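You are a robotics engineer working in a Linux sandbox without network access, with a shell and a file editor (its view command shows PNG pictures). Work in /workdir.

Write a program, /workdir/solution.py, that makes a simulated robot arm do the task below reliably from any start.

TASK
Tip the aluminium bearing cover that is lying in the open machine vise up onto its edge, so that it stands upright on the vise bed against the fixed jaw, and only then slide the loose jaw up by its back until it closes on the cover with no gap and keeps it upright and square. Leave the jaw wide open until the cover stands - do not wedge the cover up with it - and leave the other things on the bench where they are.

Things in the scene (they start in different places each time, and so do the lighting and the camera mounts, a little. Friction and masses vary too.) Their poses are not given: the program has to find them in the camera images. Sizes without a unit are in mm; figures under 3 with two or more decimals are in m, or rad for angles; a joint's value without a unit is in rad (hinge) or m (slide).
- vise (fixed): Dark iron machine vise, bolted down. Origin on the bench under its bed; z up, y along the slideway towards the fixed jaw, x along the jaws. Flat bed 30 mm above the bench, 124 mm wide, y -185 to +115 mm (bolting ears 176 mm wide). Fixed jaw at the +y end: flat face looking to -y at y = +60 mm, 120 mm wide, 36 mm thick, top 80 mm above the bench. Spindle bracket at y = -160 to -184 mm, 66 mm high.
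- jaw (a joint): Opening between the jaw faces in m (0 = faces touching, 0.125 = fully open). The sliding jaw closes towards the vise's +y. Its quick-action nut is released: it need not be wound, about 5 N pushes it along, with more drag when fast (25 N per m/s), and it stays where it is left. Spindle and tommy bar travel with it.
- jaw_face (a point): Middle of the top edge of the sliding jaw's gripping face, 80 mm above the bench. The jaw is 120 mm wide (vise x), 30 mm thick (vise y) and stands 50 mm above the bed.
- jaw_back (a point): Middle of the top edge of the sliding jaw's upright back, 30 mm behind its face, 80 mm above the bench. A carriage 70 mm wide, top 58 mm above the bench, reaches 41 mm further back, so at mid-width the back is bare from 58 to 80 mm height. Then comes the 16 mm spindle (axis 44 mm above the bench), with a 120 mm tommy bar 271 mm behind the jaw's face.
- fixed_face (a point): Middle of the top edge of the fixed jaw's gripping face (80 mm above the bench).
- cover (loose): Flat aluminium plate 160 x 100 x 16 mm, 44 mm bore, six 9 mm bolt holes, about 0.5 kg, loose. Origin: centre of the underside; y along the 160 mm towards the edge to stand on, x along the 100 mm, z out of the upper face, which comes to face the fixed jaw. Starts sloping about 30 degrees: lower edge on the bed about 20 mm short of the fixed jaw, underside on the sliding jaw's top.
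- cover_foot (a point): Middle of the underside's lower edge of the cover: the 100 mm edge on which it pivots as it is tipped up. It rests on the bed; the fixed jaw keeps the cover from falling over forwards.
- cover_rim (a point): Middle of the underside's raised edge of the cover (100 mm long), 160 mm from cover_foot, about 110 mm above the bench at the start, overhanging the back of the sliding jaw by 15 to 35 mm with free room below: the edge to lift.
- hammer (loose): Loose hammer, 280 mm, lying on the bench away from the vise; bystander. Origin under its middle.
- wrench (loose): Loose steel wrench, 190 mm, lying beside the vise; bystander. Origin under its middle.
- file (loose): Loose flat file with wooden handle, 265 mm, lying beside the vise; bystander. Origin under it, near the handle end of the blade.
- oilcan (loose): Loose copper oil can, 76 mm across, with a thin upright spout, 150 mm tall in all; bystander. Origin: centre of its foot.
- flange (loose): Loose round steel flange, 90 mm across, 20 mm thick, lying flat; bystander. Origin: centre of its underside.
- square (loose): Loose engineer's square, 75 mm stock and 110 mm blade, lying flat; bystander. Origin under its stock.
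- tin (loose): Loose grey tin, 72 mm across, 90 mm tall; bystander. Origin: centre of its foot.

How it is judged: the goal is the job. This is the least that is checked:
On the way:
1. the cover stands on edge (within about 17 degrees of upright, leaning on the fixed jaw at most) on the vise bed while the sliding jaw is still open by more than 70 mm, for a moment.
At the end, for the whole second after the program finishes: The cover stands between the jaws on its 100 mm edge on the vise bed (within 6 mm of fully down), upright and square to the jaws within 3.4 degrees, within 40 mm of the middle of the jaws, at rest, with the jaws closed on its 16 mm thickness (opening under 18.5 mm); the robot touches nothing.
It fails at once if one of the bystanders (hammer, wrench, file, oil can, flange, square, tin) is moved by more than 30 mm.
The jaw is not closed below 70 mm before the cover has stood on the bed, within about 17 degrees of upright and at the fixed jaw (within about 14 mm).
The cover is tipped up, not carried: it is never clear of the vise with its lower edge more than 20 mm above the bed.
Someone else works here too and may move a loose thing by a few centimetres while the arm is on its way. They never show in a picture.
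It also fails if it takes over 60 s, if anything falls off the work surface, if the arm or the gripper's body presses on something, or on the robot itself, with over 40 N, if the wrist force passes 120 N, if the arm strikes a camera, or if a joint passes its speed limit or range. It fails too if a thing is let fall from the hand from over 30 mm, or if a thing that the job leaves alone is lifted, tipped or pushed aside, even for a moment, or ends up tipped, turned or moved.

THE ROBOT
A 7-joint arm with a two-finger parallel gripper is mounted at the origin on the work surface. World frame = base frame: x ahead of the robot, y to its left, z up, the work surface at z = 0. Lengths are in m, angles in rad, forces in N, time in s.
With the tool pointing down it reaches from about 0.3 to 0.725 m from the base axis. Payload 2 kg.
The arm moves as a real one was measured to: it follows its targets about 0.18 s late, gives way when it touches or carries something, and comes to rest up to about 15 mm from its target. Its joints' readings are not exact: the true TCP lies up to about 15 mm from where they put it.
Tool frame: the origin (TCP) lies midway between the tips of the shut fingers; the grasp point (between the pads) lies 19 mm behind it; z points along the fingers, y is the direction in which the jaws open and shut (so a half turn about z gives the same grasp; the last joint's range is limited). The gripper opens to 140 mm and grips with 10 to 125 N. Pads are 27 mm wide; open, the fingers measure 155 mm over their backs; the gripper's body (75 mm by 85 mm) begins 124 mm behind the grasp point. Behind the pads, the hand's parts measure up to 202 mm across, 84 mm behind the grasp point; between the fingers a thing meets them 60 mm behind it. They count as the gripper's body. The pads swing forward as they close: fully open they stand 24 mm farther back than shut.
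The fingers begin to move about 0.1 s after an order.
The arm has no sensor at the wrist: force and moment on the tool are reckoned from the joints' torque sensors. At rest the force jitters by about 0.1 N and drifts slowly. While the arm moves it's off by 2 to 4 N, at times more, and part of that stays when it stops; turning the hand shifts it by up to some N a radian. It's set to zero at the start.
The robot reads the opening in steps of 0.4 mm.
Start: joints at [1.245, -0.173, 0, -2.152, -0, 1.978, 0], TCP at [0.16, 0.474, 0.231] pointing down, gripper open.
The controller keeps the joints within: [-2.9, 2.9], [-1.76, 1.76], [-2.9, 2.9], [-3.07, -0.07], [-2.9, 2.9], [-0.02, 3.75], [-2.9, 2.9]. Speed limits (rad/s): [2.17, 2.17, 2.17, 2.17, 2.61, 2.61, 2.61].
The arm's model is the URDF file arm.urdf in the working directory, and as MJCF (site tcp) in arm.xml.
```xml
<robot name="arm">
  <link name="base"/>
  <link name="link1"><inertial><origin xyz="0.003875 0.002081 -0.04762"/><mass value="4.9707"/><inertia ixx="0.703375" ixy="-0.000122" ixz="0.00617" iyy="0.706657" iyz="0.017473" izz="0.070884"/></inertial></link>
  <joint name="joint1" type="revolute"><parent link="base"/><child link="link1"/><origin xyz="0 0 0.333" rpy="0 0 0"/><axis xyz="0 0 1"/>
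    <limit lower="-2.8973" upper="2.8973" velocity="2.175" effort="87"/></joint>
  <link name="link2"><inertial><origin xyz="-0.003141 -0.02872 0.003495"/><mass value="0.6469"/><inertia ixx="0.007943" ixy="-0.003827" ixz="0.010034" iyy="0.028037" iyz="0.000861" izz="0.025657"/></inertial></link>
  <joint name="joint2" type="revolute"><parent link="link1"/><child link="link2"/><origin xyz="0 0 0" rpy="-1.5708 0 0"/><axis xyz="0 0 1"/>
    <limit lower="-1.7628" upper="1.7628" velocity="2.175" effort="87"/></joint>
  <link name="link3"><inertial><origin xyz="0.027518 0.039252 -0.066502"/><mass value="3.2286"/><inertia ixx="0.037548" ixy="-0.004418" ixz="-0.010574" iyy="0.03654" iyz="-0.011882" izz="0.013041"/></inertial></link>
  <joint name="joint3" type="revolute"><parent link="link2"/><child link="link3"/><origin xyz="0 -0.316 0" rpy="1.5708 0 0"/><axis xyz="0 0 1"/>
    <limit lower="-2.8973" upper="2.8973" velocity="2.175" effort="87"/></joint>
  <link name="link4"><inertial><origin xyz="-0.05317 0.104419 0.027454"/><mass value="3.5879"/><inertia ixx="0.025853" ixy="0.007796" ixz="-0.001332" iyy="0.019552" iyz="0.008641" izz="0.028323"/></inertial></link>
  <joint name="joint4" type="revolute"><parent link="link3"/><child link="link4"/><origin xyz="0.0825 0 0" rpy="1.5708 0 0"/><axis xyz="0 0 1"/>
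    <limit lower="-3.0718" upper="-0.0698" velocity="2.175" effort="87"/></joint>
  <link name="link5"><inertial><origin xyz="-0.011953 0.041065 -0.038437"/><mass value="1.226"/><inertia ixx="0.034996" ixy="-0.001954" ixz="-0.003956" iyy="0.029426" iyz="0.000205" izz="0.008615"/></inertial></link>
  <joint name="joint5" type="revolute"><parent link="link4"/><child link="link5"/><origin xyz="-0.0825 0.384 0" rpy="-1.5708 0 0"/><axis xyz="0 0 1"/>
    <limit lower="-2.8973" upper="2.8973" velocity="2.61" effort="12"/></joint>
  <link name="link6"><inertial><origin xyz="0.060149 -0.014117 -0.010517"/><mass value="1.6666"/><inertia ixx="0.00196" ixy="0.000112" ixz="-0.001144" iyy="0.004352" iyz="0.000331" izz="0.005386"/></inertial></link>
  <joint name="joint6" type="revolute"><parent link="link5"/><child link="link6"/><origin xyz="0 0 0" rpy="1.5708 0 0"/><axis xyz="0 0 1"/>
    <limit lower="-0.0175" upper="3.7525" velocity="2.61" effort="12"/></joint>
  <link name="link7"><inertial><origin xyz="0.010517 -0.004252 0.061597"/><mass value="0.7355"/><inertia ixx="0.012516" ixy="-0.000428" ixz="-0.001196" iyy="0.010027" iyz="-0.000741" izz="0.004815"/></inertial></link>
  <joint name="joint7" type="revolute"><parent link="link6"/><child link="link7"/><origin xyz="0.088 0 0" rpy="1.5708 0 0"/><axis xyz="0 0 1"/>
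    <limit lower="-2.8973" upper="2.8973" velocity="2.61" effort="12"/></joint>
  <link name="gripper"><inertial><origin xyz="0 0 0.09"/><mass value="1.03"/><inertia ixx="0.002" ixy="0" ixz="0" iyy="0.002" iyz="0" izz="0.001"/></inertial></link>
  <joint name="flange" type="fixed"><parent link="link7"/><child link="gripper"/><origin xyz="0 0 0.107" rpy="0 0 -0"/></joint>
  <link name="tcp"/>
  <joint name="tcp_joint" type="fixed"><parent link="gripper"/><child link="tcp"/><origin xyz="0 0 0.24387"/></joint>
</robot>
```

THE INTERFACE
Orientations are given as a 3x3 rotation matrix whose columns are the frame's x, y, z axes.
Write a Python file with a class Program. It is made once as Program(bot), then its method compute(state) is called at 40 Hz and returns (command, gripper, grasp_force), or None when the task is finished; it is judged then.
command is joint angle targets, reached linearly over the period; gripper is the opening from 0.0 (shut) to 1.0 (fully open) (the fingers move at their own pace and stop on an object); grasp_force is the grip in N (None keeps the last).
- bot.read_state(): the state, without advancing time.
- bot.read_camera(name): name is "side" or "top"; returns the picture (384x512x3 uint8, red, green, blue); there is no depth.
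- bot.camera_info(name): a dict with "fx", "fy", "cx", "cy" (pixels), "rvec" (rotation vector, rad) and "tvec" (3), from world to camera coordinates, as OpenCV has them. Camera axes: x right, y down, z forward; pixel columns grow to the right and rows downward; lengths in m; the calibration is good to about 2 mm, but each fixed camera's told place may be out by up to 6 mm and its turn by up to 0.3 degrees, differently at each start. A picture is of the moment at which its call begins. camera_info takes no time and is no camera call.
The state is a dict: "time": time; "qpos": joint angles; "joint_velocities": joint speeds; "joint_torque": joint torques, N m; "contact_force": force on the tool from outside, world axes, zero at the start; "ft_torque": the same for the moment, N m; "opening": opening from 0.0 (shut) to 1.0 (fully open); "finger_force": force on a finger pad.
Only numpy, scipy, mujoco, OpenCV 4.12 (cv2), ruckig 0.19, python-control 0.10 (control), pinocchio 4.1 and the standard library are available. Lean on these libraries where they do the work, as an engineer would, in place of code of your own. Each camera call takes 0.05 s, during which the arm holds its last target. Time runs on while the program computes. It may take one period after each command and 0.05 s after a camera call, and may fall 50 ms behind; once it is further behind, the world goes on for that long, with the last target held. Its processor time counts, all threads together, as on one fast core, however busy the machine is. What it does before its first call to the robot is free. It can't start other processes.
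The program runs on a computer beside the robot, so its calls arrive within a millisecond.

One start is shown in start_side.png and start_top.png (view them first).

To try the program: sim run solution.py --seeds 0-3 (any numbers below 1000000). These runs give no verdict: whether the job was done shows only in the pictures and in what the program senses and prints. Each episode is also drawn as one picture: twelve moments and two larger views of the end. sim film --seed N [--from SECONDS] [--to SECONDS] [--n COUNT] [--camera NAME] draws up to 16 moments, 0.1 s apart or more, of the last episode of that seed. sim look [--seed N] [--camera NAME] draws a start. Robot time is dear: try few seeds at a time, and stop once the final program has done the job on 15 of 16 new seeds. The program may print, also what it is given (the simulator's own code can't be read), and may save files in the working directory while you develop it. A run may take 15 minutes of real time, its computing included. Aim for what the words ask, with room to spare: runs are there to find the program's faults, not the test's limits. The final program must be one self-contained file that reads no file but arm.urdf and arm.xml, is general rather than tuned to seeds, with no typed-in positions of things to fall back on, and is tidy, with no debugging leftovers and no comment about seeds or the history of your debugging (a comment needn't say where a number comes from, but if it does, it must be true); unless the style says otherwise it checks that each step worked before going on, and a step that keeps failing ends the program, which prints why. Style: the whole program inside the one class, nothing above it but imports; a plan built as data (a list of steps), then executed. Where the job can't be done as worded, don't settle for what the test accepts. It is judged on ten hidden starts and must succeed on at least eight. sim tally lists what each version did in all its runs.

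```bash
cd /workdir; ls -la; cat arm.xml; sim --help; nproc
```

View /workdir/start_side.png

View /workdir/start_top.png

```text
total 600
drwxr-xr-x  3 agent agent   4096 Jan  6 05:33 .
drwxr-xr-x 23 root  root    4096 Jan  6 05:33 ..
-rw-r--r--  1 agent agent   3564 Jan  1  1970 arm.urdf
-rw-r--r--  1 agent agent   2538 Jan  1  1970 arm.xml
drwxr-xr-x  2 agent agent   4096 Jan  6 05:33 pics
-rw-r--r--  1 agent agent 314843 Jan  1  1970 start_side.png
-rw-r--r--  1 agent agent 275418 Jan  1  1970 start_top.png
<mujoco model="arm">
  <compiler angle="radian" eulerseq="XYZ"/>
  <worldbody>
    <body name="link1" pos="0 0 0.333" euler="0 0 0">
      <joint name="joint1" axis="0 0 1" range="-2.8973 2.8973" armature="0.0803"/>
      <inertial pos="0.003875 0.002081 -0.04762" mass="4.9707" fullinertia="0.703375 0.706657 0.070884 -0.000122 0.00617 0.017473"/>
      <body name="link2" pos="0 0 0" euler="-1.5708 0 0">
        <joint name="joint2" axis="0 0 1" range="-1.7628 1.7628" armature="0.0133"/>
        <inertial pos="-0.003141 -0.02872 0.003495" mass="0.6469" fullinertia="0.007943 0.028037 0.025657 -0.003827 0.010034 0.000861"/>
        <body name="link3" pos="0 -0.316 0" euler="1.5708 0 0">
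          <joint name="joint3" axis="0 0 1" range="-2.8973 2.8973" armature="0.0404"/>
          <inertial pos="0.027518 0.039252 -0.066502" mass="3.2286" fullinertia="0.037548 0.03654 0.013041 -0.004418 -0.010574 -0.011882"/>
          <body name="link4" pos="0.0825 0 0" euler="1.5708 0 0">
            <joint name="joint4" axis="0 0 1" range="-3.0718 -0.0698" armature="0.0903"/>
            <inertial pos="-0.05317 0.104419 0.027454" mass="3.5879" fullinertia="0.025853 0.019552 0.028323 0.007796 -0.001332 0.008641"/>
            <body name="link5" pos="-0.0825 0.384 0" euler="-1.5708 0 0">
              <joint name="joint5" axis="0 0 1" range="-2.8973 2.8973" armature="0.109"/>
              <inertial pos="-0.011953 0.041065 -0.038437" mass="1.226" fullinertia="0.034996 0.029426 0.008615 -0.001954 -0.003956 0.000205"/>
              <body name="link6" pos="0 0 0" euler="1.5708 0 0">
                <joint name="joint6" axis="0 0 1" range="-0.0175 3.7525" armature="0.0854"/>
                <inertial pos="0.060149 -0.014117 -0.010517" mass="1.6666" fullinertia="0.00196 0.004352 0.005386 0.000112 -0.001144 0.000331"/>
                <body name="link7" pos="0.088 0 0" euler="1.5708 0 0">
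                  <joint name="joint7" axis="0 0 1" range="-2.8973 2.8973" armature="0.0305"/>
                  <inertial pos="0.010517 -0.004252 0.061597" mass="0.7355" fullinertia="0.012516 0.010027 0.004815 -0.000428 -0.001196 -0.000741"/>
                  <body name="gripper" pos="0 0 0.107" euler="0 0 -0">
                    <inertial pos="0 0 0.090" mass="1.03" diaginertia="0.002 0.002 0.001"/>
                    <site name="tcp" pos="0 0 0.24387"/>
                  </body>
                </body>
              </body>
            </body>
          </body>
        </body>
      </body>
    </body>
  </worldbody>
</mujoco>usage: sim [-h] {run,look,film,tally} ...

positional arguments:
  {run,look,film,tally}

options:
  -h, --help            show this help message and exit
4
```

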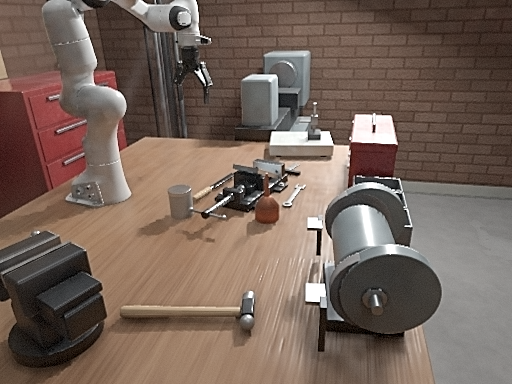

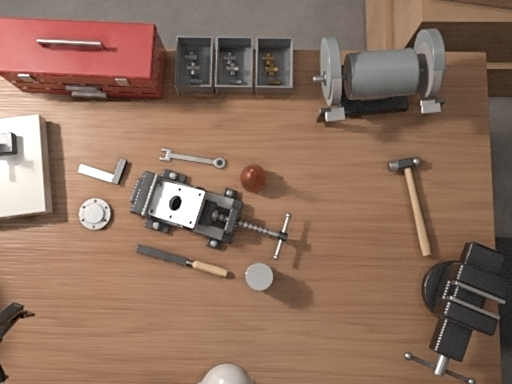

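```bash
cd /workdir; sim run --help; sim look --help; sim film --help; sim tally; cat arm.urdf | head -5; python -c "import matplotlib; print(1)"; python -V; for s in 0 1 2 3; do sim look --seed $s; done; ls pics
```

```text
usage: sim run [-h] [--seeds SEEDS] [--film] program

positional arguments:
  program

options:
  -h, --help     show this help message and exit
  --seeds SEEDS
  --film
usage: sim look [-h] [--seed SEED] [--camera CAMERA]

options:
  -h, --help       show this help message and exit
  --seed SEED
  --camera CAMERA
usage: sim film [-h] [--seed SEED] [--from START] [--to STOP] [--n N]
                [--camera CAMERA]

options:
  -h, --help       show this help message and exit
  --seed SEED
  --from START
  --to STOP
  --n N
  --camera CAMERA
no runs yet
<robot name="arm">
  <link name="base"/>
  <link name="link1"><inertial><origin xyz="0.003875 0.002081 -0.04762"/><mass value="4.9707"/><inertia ixx="0.703375" ixy="-0.000122" ixz="0.00617" iyy="0.706657" iyz="0.017473" izz="0.070884"/></inertial></link>
  <joint name="joint1" type="revolute"><parent link="base"/><child link="link1"/><origin xyz="0 0 0.333" rpy="0 0 0"/><axis xyz="0 0 1"/>
    <limit lower="-2.8973" upper="2.8973" velocity="2.175" effort="87"/></joint>
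1
Python 3.13.15
picture: /workdir/pics/look_1.png
picture: /workdir/pics/look_2.png
picture: /workdir/pics/look_3.png
picture: /workdir/pics/look_4.png
look_1.png
look_2.png
look_3.png
look_4.png
```

View /workdir/pics/look_1.png

View /workdir/pics/look_2.png

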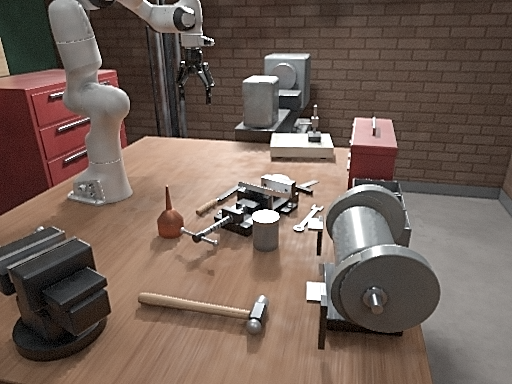

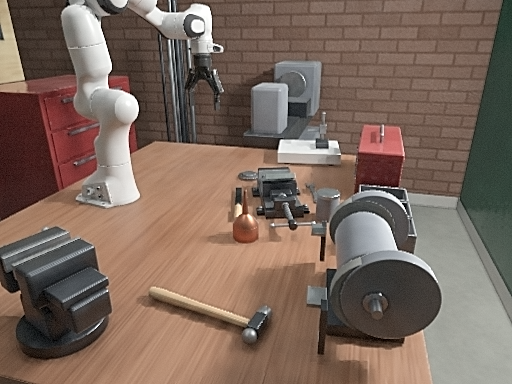

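```bash
cd /workdir; mkdir -p data dev; cat > dev/cap.py <<'E'
import numpy as np, cv2, pickle, os, glob
class Program:
    def __init__(s,bot):
        d={n:(bot.read_camera(n),bot.camera_info(n)) for n in('top','side')}
        d['top2']=bot.read_camera('top'); d['state']=bot.read_state()
        k=len(glob.glob('/workdir/data/cap_*'))
        import time
        pickle.dump(d,open('/workdir/data/cap_%d.pkl'%time.time_ns(),'wb'))
        print(d['top'][1],d['side'][1],d['state'], os.getcwd(), os.environ.get('SEED'))
    def compute(s,st): return None
E
time sim run dev/cap.py --seeds 0-7; ls data pics
```

```text
seed 0: ran (1.45 s)
  peaks (forces smoothed over 0.04 s; joint_speed as a share of its limit): {'wrist_N': 0.05, 'joint_speed': 0.0}
  printed:
    {'fx': 509.55306790718663, 'fy': 509.55306790718663, 'cx': 255.2693485771806, 'cy': 190.2507044326038, 'rvec': array([ 2.15566322, -2.13201522,  0.15990975]), 'tvec': array([-0.09946613,  0.55878104,  1.40567155])} {'fx': 385.3116786319151, 'fy': 385.3116786319151, 'cx': 255.28505918935662, 'cy': 194.21273331614427, 'rvec': array([ 1.97922057,  0.22496602, -0.16376344]), 'tvec': array([-5.16277144e-01,  1.37456999e-03,  1.39247100e+00])} {'time': 0.15, 'qpos': array([ 1.24498645e+00, -1.74281859e-01, -9.67407136e-06, -2.15084439e+00,
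           -1.64741986e-06,  1.97822845e+00,  4.96386999e-06]), 'joint_velocities': array([-0.00180894, -0.00083877,  0.00029366, -0.00093974,  0.00079866,
           -0.00067526,  0.00096938]), 'joint_torque': array([ 3.29370011e-03, -2.54264916e+01, -1.78531086e-01,  2.36378694e+01,
            6.55727419e-01,  2.50374299e+00,  1.46939393e-01]), 'contact_force': array([0.00368355, 0.02184717, 0.00866678]), 'ft_torque': array([-0.0106849 , -0.02055661,  0.00862167]), 'finger_force': 0.0, 'opening': 1.0000714285714285} /workdir None
seed 1: ran (1.45 s)
  peaks (forces smoothed over 0.04 s; joint_speed as a share of its limit): {'wrist_N': 0.05, 'joint_speed': 0.0}
  printed:
    {'fx': 509.55306790718663, 'fy': 509.55306790718663, 'cx': 255.2693485771806, 'cy': 190.2507044326038, 'rvec': array([ 2.1678623 , -2.13381283,  0.18692734]), 'tvec': array([-0.10996599,  0.56073593,  1.38367556])} {'fx': 385.3116786319151, 'fy': 385.3116786319151, 'cx': 255.28505918935662, 'cy': 194.21273331614427, 'rvec': array([ 1.95891033,  0.25553816, -0.17904708]), 'tvec': array([-0.49678408,  0.01013945,  1.40942592])} {'time': 0.15, 'qpos': array([ 1.24499163e+00, -1.74291796e-01, -1.08610028e-05, -2.15084775e+00,
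           -2.59013156e-06,  1.97822087e+00,  1.04903264e-05]), 'joint_velocities': array([-9.91599714e-04, -7.84113334e-06,  7.66318402e-04,  1.80972746e-03,
           -8.50290193e-04,  2.37330609e-03,  1.55232158e-04]), 'joint_torque': array([-5.83546892e-03, -2.54218065e+01, -1.97848425e-01,  2.36582173e+01,
            6.48148053e-01,  2.49026641e+00,  1.39536242e-01]), 'contact_force': array([ 0.01706254, -0.00499873,  0.02502872]), 'ft_torque': array([-0.00955398,  0.00693371, -0.00761101]), 'finger_force': 0.0, 'opening': 1.0000714285714285} /workdir None
seed 2: ran (1.45 s)
  peaks (forces smoothed over 0.04 s; joint_speed as a share of its limit): {'wrist_N': 0.05, 'joint_speed': 0.0}
  printed:
    {'fx': 509.55306790718663, 'fy': 509.55306790718663, 'cx': 255.2693485771806, 'cy': 190.2507044326038, 'rvec': array([ 2.13290732, -2.13195744,  0.13127527]), 'tvec': array([-0.06642941,  0.55382806,  1.39180961])} {'fx': 385.3116786319151, 'fy': 385.3116786319151, 'cx': 255.28505918935662, 'cy': 194.21273331614427, 'rvec': array([ 1.95578518,  0.26255063, -0.13890159]), 'tvec': array([-0.52028944,  0.01139479,  1.38670166])} {'time': 0.15, 'qpos': array([ 1.24499532e+00, -1.74291141e-01, -1.41657627e-05, -2.15085189e+00,
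            1.43874345e-06,  1.97822716e+00, -6.73269223e-06]), 'joint_velocities': array([-0.00029935,  0.00056618,  0.0009603 ,  0.00042963,  0.00026327,
           -0.00034287,  0.00036893]), 'joint_torque': array([ 6.88044549e-03, -2.54416819e+01, -1.88732224e-01,  2.36738108e+01,
            6.47044362e-01,  2.49579604e+00,  1.44628918e-01]), 'contact_force': array([-0.04139606, -0.03165529, -0.00041111]), 'ft_torque': array([0.00826768, 0.01085382, 0.00102078]), 'finger_force': 0.0, 'opening': 1.0000714285714285} /workdir None
seed 3: ran (1.45 s)
  peaks (forces smoothed over 0.04 s; joint_speed as a share of its limit): {'wrist_N': 0.05, 'joint_speed': 0.0}
  printed:
    {'fx': 509.55306790718663, 'fy': 509.55306790718663, 'cx': 255.2693485771806, 'cy': 190.2507044326038, 'rvec': array([ 2.17617411, -2.1444082 ,  0.12085526]), 'tvec': array([-0.10773319,  0.53826983,  1.43708392])} {'fx': 385.3116786319151, 'fy': 385.3116786319151, 'cx': 255.28505918935662, 'cy': 194.21273331614427, 'rvec': array([ 1.97067853,  0.26936414, -0.15958016]), 'tvec': array([-0.51100661, -0.01639381,  1.39323343])} {'time': 0.15, 'qpos': array([ 1.24500755e+00, -1.74289028e-01, -4.27634726e-06, -2.15084842e+00,
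           -4.05156215e-06,  1.97822106e+00, -2.66286919e-06]), 'joint_velocities': array([-1.47353653e-04, -2.19244323e-04,  2.07601904e-03,  1.18218430e-03,
           -2.47223591e-04, -4.61668425e-04, -6.13426397e-07]), 'joint_torque': array([ -0.03427817, -25.43728176,  -0.23242467,  23.64694743,
             0.65074291,   2.50117623,   0.14971634]), 'contact_force': array([-0.04582139, -0.01557884, -0.01993557]), 'ft_torque': array([-0.01352607,  0.01077282,  0.0041594 ]), 'finger_force': 0.0, 'opening': 1.0000714285714285} /workdir None
seed 4: ran (1.45 s)
  peaks (forces smoothed over 0.04 s; joint_speed as a share of its limit): {'wrist_N': 0.05, 'joint_speed': 0.0}
  printed:
    {'fx': 509.55306790718663, 'fy': 509.55306790718663, 'cx': 255.2693485771806, 'cy': 190.2507044326038, 'rvec': array([ 2.11339971, -2.17217155,  0.15743651]), 'tvec': array([-0.08706   ,  0.57897981,  1.40890071])} {'fx': 385.3116786319151, 'fy': 385.3116786319151, 'cx': 255.28505918935662, 'cy': 194.21273331614427, 'rvec': array([ 1.98970545,  0.20359489, -0.1555824 ]), 'tvec': array([-0.53312604, -0.00486503,  1.37240791])} {'time': 0.15, 'qpos': array([ 1.24500754e+00, -1.74294012e-01,  2.74017605e-06, -2.15084008e+00,
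           -6.26195488e-06,  1.97822441e+00, -7.53493261e-06]), 'joint_velocities': array([-0.00088846, -0.00022272,  0.0007902 , -0.00027997, -0.00097491,
           -0.00100723, -0.00085738]), 'joint_torque': array([  0.03487338, -25.42526961,  -0.16939755,  23.6533586 ,
             0.65918439,   2.4924476 ,   0.13633596]), 'contact_force': array([ 0.09291214, -0.0187689 ,  0.07336893]), 'ft_torque': array([-0.00563529,  0.0026977 , -0.0033961 ]), 'finger_force': 0.0, 'opening': 1.0000714285714285} /workdir None
seed 5: ran (1.45 s)
  peaks (forces smoothed over 0.04 s; joint_speed as a share of its limit): {'wrist_N': 0.05, 'joint_speed': 0.0}
  printed:
    {'fx': 509.55306790718663, 'fy': 509.55306790718663, 'cx': 255.2693485771806, 'cy': 190.2507044326038, 'rvec': array([ 2.14327265, -2.15736871,  0.1581204 ]), 'tvec': array([-0.09958122,  0.5550355 ,  1.42192212])} {'fx': 385.3116786319151, 'fy': 385.3116786319151, 'cx': 255.28505918935662, 'cy': 194.21273331614427, 'rvec': array([ 1.96678011,  0.24475216, -0.17876531]), 'tvec': array([-0.49401382,  0.02289613,  1.41210372])} {'time': 0.15, 'qpos': array([ 1.24500081e+00, -1.74276989e-01, -9.35463479e-06, -2.15084997e+00,
           -3.92087176e-06,  1.97821608e+00,  3.59724208e-06]), 'joint_velocities': array([-4.05688140e-04,  9.40191657e-05,  1.17690576e-03, -1.64064158e-03,
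            2.39737013e-04, -7.69583696e-05, -1.00298632e-03]), 'joint_torque': array([-1.38068296e-03, -2.54322017e+01, -1.90228537e-01,  2.36633103e+01,
            6.55683671e-01,  2.50374098e+00,  1.49461966e-01]), 'contact_force': array([-0.05869333, -0.09411358,  0.06143908]), 'ft_torque': array([-0.014885  ,  0.00663654,  0.01416816]), 'finger_force': 0.0, 'opening': 1.0000714285714285} /workdir None
seed 6: ran (1.45 s)
  peaks (forces smoothed over 0.04 s; joint_speed as a share of its limit): {'wrist_N': 0.05, 'joint_speed': 0.0}
  printed:
    {'fx': 509.55306790718663, 'fy': 509.55306790718663, 'cx': 255.2693485771806, 'cy': 190.2507044326038, 'rvec': array([ 2.16056409, -2.11914572,  0.18922525]), 'tvec': array([-0.11434268,  0.57271191,  1.37636891])} {'fx': 385.3116786319151, 'fy': 385.3116786319151, 'cx': 255.28505918935662, 'cy': 194.21273331614427, 'rvec': array([ 1.97179869,  0.23813492, -0.15342631]), 'tvec': array([-0.52509268, -0.00206821,  1.36565273])} {'time': 0.15, 'qpos': array([ 1.24500140e+00, -1.74286437e-01, -4.54668378e-08, -2.15085791e+00,
            3.24767709e-07,  1.97821389e+00,  9.08609149e-07]), 'joint_velocities': array([-8.32524131e-05,  5.59125680e-04, -1.48904874e-03, -1.04707158e-03,
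           -6.35508314e-04, -9.54340929e-04,  7.90269757e-04]), 'joint_torque': array([ 1.54170090e-02, -2.54102141e+01, -1.69439478e-01,  2.36569993e+01,
            6.59232935e-01,  2.50131134e+00,  1.30816140e-01]), 'contact_force': array([ 0.05846102, -0.02442512, -0.00249207]), 'ft_torque': array([-0.00430689, -0.00559518, -0.00506456]), 'finger_force': 0.0, 'opening': 1.0000714285714285} /workdir None
seed 7: ran (1.45 s)
  peaks (forces smoothed over 0.04 s; joint_speed as a share of its limit): {'wrist_N': 0.05, 'joint_speed': 0.0}
  printed:
    {'fx': 509.55306790718663, 'fy': 509.55306790718663, 'cx': 255.2693485771806, 'cy': 190.2507044326038, 'rvec': array([ 2.16071789, -2.09933716,  0.16337195]), 'tvec': array([-0.09111086,  0.56193616,  1.39106238])} {'fx': 385.3116786319151, 'fy': 385.3116786319151, 'cx': 255.28505918935662, 'cy': 194.21273331614427, 'rvec': array([ 1.97905563,  0.2124354 , -0.17653923]), 'tvec': array([-0.50332032,  0.00424378,  1.39527481])} {'time': 0.15, 'qpos': array([ 1.24500218e+00, -1.74288029e-01, -1.03462059e-05, -2.15084969e+00,
           -4.71231377e-07,  1.97823761e+00,  3.30402063e-06]), 'joint_velocities': array([-0.00036779,  0.00021735,  0.00027234, -0.00034711,  0.00040418,
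            0.00073502,  0.0018005 ]), 'joint_torque': array([-2.50419743e-02, -2.54368576e+01, -2.25543906e-01,  2.36289448e+01,
            6.49700290e-01,  2.47721007e+00,  1.44637775e-01]), 'contact_force': array([-0.04946736,  0.03432779, -0.05034957]), 'ft_torque': array([ 1.14973066e-02,  8.93555282e-03, -2.37851045e-05]), 'finger_force': 0.0, 'opening': 1.0000714285714285} /workdir None
8 run
data:
cap_1799213635892102010.pkl
cap_1799213635898219590.pkl
cap_1799213635900303730.pkl
cap_1799213635907988979.pkl
cap_1799213640080321171.pkl
cap_1799213640167972566.pkl
cap_1799213640202701733.pkl
cap_1799213640225716152.pkl

pics:
look_1.png
look_2.png
look_3.png
look_4.png

real	0m8.279s
user	0m0.034s
sys	0m0.004s
```

```bash
cd /workdir; cat > dev/ren.py <<'E'
import pickle,glob,os,numpy as np,cv2
T=[-0.09946613,-0.10996599,-0.06642941,-0.10773319,-0.08706,-0.09958122,-0.11434268,-0.09111086]
for f in glob.glob('data/cap_*'):
    d=pickle.load(open(f,'rb')); k=int(np.argmin(abs(np.array(T)-d['top'][1]['tvec'][0]))); os.rename(f,'data/s%d.pkl'%k)
A=[];B=[]
for k in range(8):
    d=pickle.load(open('data/s%d.pkl'%k,'rb'))
    for n in('top','side'):
        i=d[n][1];R=cv2.Rodrigues(i['rvec'])[0];print(k,n,-R.T@i['tvec'])
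    print((d['top'][0].astype(float)-d['top2']).std())
    A.append(cv2.resize(d['top'][0][110:320,70:340,::-1],None,fx=3,fy=3,interpolation=cv2.INTER_CUBIC))
    B.append(cv2.resize(d['side'][0][140:260,170:350,::-1],None,fx=4,fy=4,interpolation=cv2.INTER_CUBIC))
for n,X in(('a',A[:4]),('a2',A[4:]),('b',B[:4]),('b2',B[4:])):
    cv2.imwrite('dev/%s.png'%n,np.vstack([np.hstack(X[:2]),np.hstack(X[2:])]))
E
python dev/ren.py
```

View /workdir/dev/a.png

View /workdir/dev/a2.png

View /workdir/dev/b.png

```text
0 top [ 0.34487085 -0.09473208  1.47313685]
0 side [ 0.80446946 -1.11596578  0.55943609]
3.0425347784521986
1 top [ 0.34423041 -0.07405611  1.45502457]
1 side [ 0.82094765 -1.11853096  0.5552586 ]
2.8178867458525083
2 top [ 0.34204934 -0.10271478  1.45627068]
2 side [ 0.80594681 -1.1076209   0.56338098]
3.016980470980621
3 top [ 0.3709545  -0.10622995  1.48918064]
3 side [ 0.82188656 -1.10545825  0.55223223]
2.9980107983328312
4 top [ 0.36092001 -0.1032316   1.47880974]
4 side [ 0.79748483 -1.10704891  0.55336352]
2.9883581077259724
5 top [ 0.34806981 -0.09500346  1.48649423]
5 side [ 0.81089376 -1.11897612  0.57354561]
2.879101846654771
6 top [ 0.33988017 -0.09010399  1.45321275]
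6 side [ 0.80599865 -1.09224365  0.54598898]
3.0743077710526565
7 top [ 0.32909284 -0.09485199  1.46349888]
7 side [ 0.79710893 -1.12189265  0.55327695]
2.828040435268967
```

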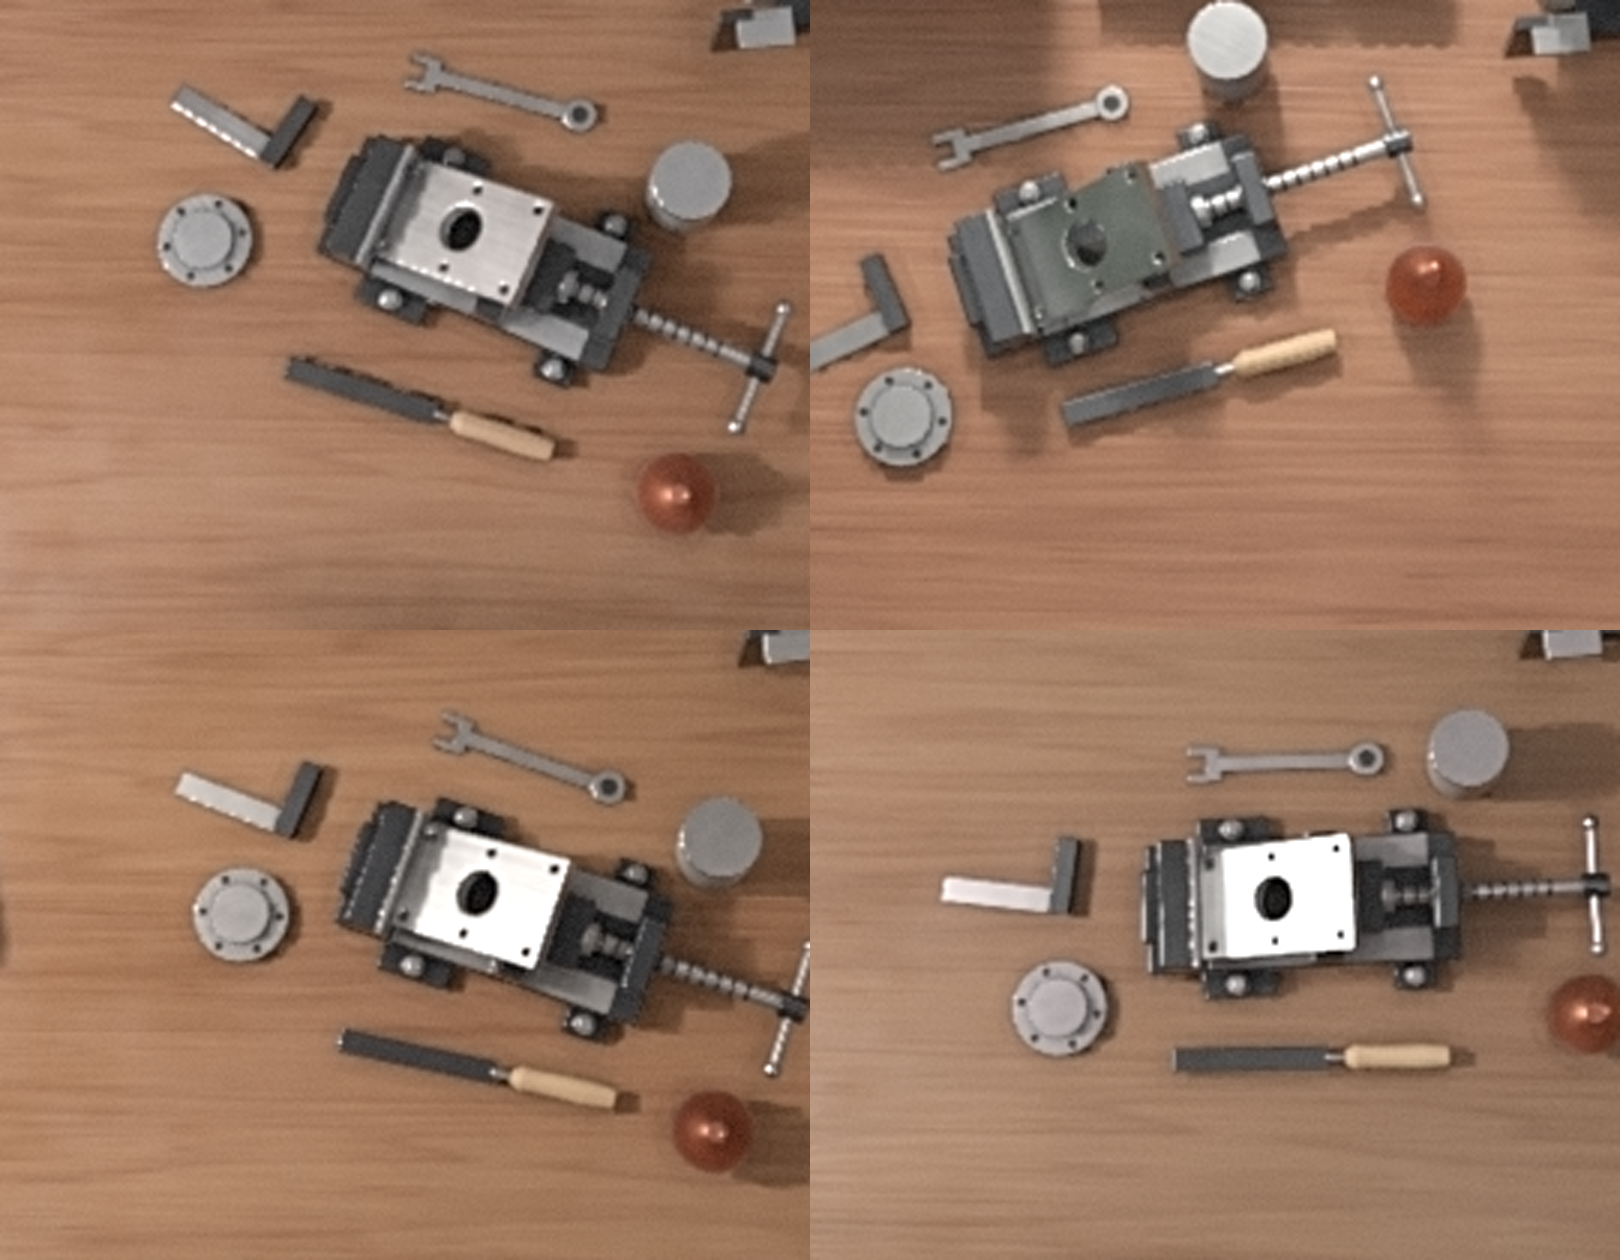

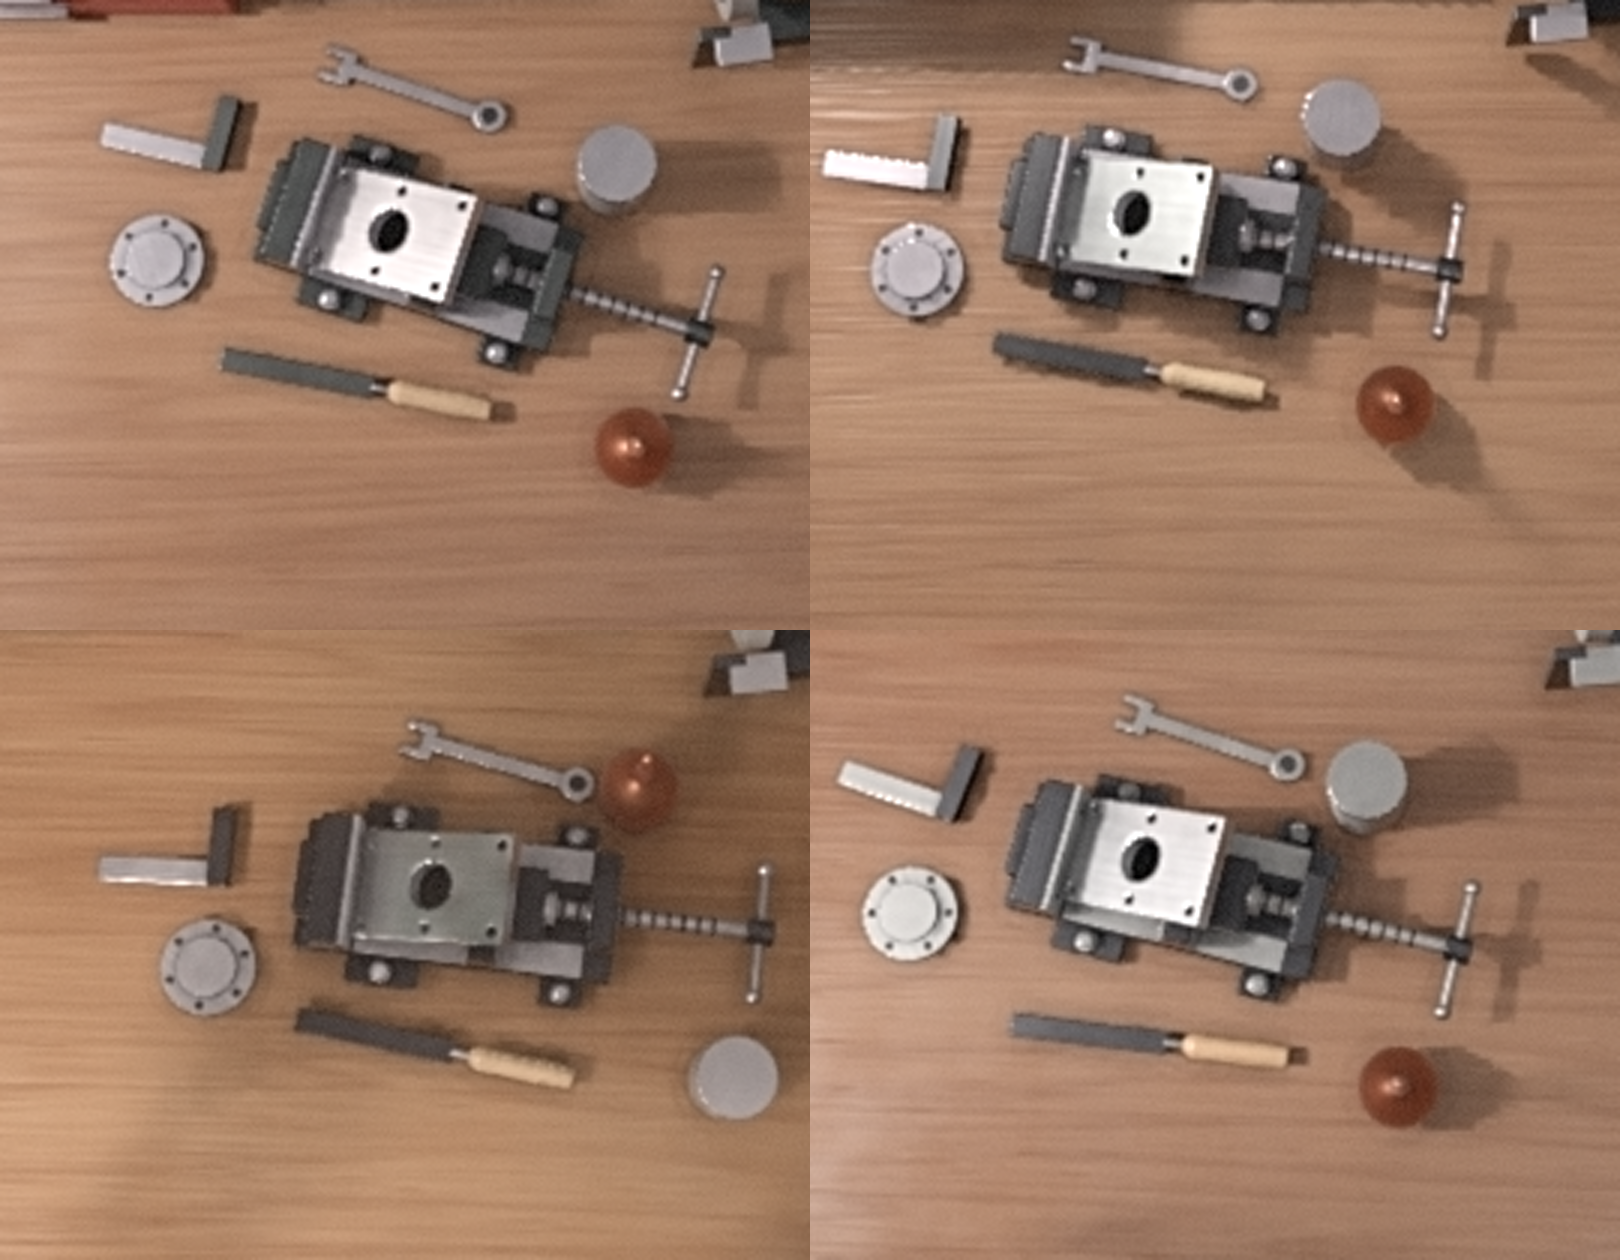

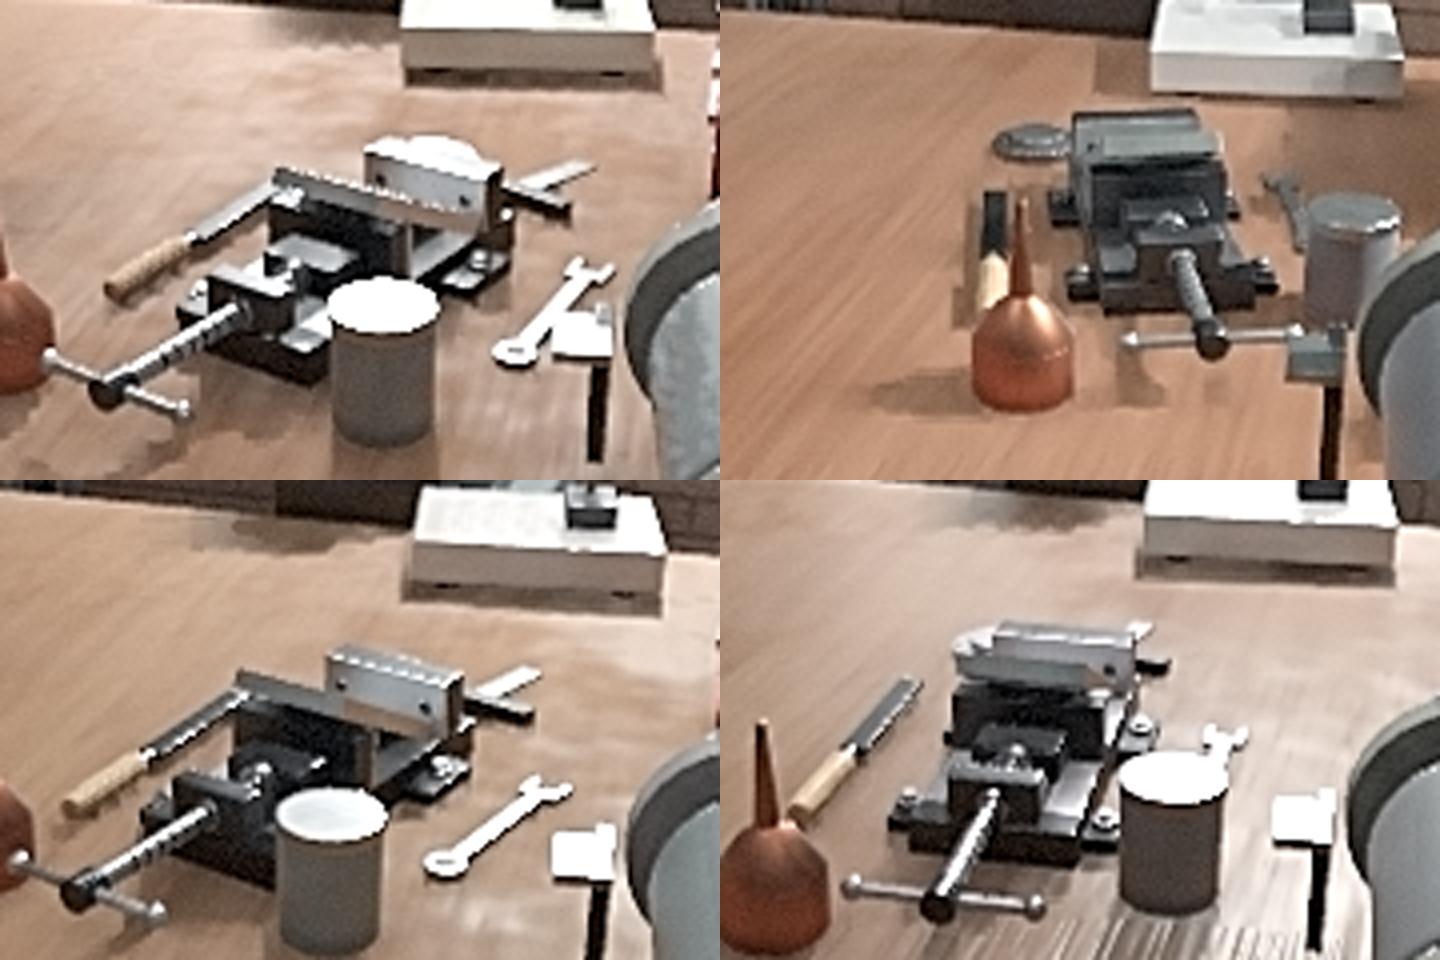

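```bash
cd /workdir; cat > dev/v0.py <<'E'
import pickle,numpy as np,cv2,time
from scipy.optimize import minimize
from scipy.ndimage import map_coordinates
def proj(i,P):
    R=cv2.Rodrigues(i['rvec'])[0];c=P@R.T+i['tvec']
    return np.stack([c[...,0]/c[...,2]*i['fx']+i['cx'],c[...,1]/c[...,2]*i['fy']+i['cy']],-1)
def grey(im):
    f=cv2.GaussianBlur(im.astype(np.float32),(0,0),.6)
    return (f[...,0]-f[...,2])/(f.sum(2)+15)
def Rz(a): return np.array([[np.cos(a),-np.sin(a),0],[np.sin(a),np.cos(a),0],[0,0,1]])
if __name__=='__main__':
  out=[];G=[]
  for k in range(8):
    d=pickle.load(open('data/s%d.pkl'%k,'rb'));im,i=d['top']
    g=grey(im);w=np.median(g[100:330,80:420]);m=np.clip((0.75*w-g)/(0.45*w),0,1).astype(np.float32)
    G.append(cv2.resize((m*255).astype(np.uint8)[110:320,70:340],None,fx=1.5,fy=1.5))
    s=.004;xs=np.arange(0.1,.95,s);ys=np.arange(-.55,.55,s)
    P=np.stack([*np.meshgrid(xs,ys),np.full((len(ys),len(xs)),.04)],-1);uv=proj(i,P).astype(np.float32)
    o=cv2.remap(m,uv,None,cv2.INTER_LINEAR)
    n=85;a=np.arange(-n,n+1)*s;X,Y=np.meshgrid(a,a);best=(-1e9,)
    for yaw in np.radians(np.arange(-180,180,3)):
        x=X*np.cos(yaw)+Y*np.sin(yaw);y=-X*np.sin(yaw)+Y*np.cos(yaw)
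        T=((abs(x)<.062)&(y>-.185)&(y<.105))*1.+((abs(x)<.008)&(y>-.31)&(y<-.185))*4.-((abs(x)<.1)&(abs(x)>.07)&(y>-.185)&(y<.105))*1-((abs(x)<.04)&(abs(x)>.015)&(y>-.29)&(y<-.195))*2
        r=cv2.filter2D(o,-1,T.astype(np.float32),borderType=cv2.BORDER_CONSTANT);_,v,_,l=cv2.minMaxLoc(r)
        if v>best[0]:best=(v,xs[l[0]],ys[l[1]],yaw)
    print(k,w,best)
    _,x,y,yaw=best
    Y,X=np.meshgrid(np.arange(.15,-.36,-.000625),np.arange(.11,-.11,-.000625))
    P=np.stack([X,Y,0*X+.03],-1)@Rz(yaw).T+[x,y,0]
    r=cv2.remap(im[...,::-1],proj(i,P).astype(np.float32),None,cv2.INTER_CUBIC)
    out.append(r)
  cv2.imwrite('dev/a.png',np.vstack([np.hstack(out[j:j+2]) for j in(0,2,4,6)]))
  cv2.imwrite('dev/b.png',np.vstack([np.hstack(G[j:j+4]) for j in(0,4)]))
E
python dev/v0.py
```

View /workdir/dev/a.png

View /workdir/dev/b.png

```text
0 0.17408666 (2433.567138671875, np.float64(0.5640000000000004), np.float64(0.01800000000000046), np.float64(-0.3665191429188092))
1 0.17217052 (2457.68310546875, np.float64(0.5480000000000004), np.float64(0.1700000000000006), np.float64(0.3665191429188092))
2 0.18510985 (2409.98779296875, np.float64(0.5280000000000004), np.float64(0.022000000000000464), np.float64(-0.3141592653589793))
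3 0.15007249 (2385.147705078125, np.float64(0.5120000000000003), np.float64(0.002000000000000446), np.float64(0.05235987755982989))
4 0.16261563 (2400.913330078125, np.float64(0.5880000000000004), np.float64(0.0700000000000005), np.float64(-0.3141592653589793))
5 0.15790105 (2381.35302734375, np.float64(0.5800000000000004), np.float64(0.13400000000000056), np.float64(-0.15707963267948966))
6 0.1791744 (2323.234130859375, np.float64(0.5560000000000004), np.float64(0.026000000000000467), np.float64(-0.10471975511965978))
7 0.15301687 (2415.26953125, np.float64(0.5640000000000004), np.float64(0.15400000000000058), np.float64(-0.20943951023931956))
```

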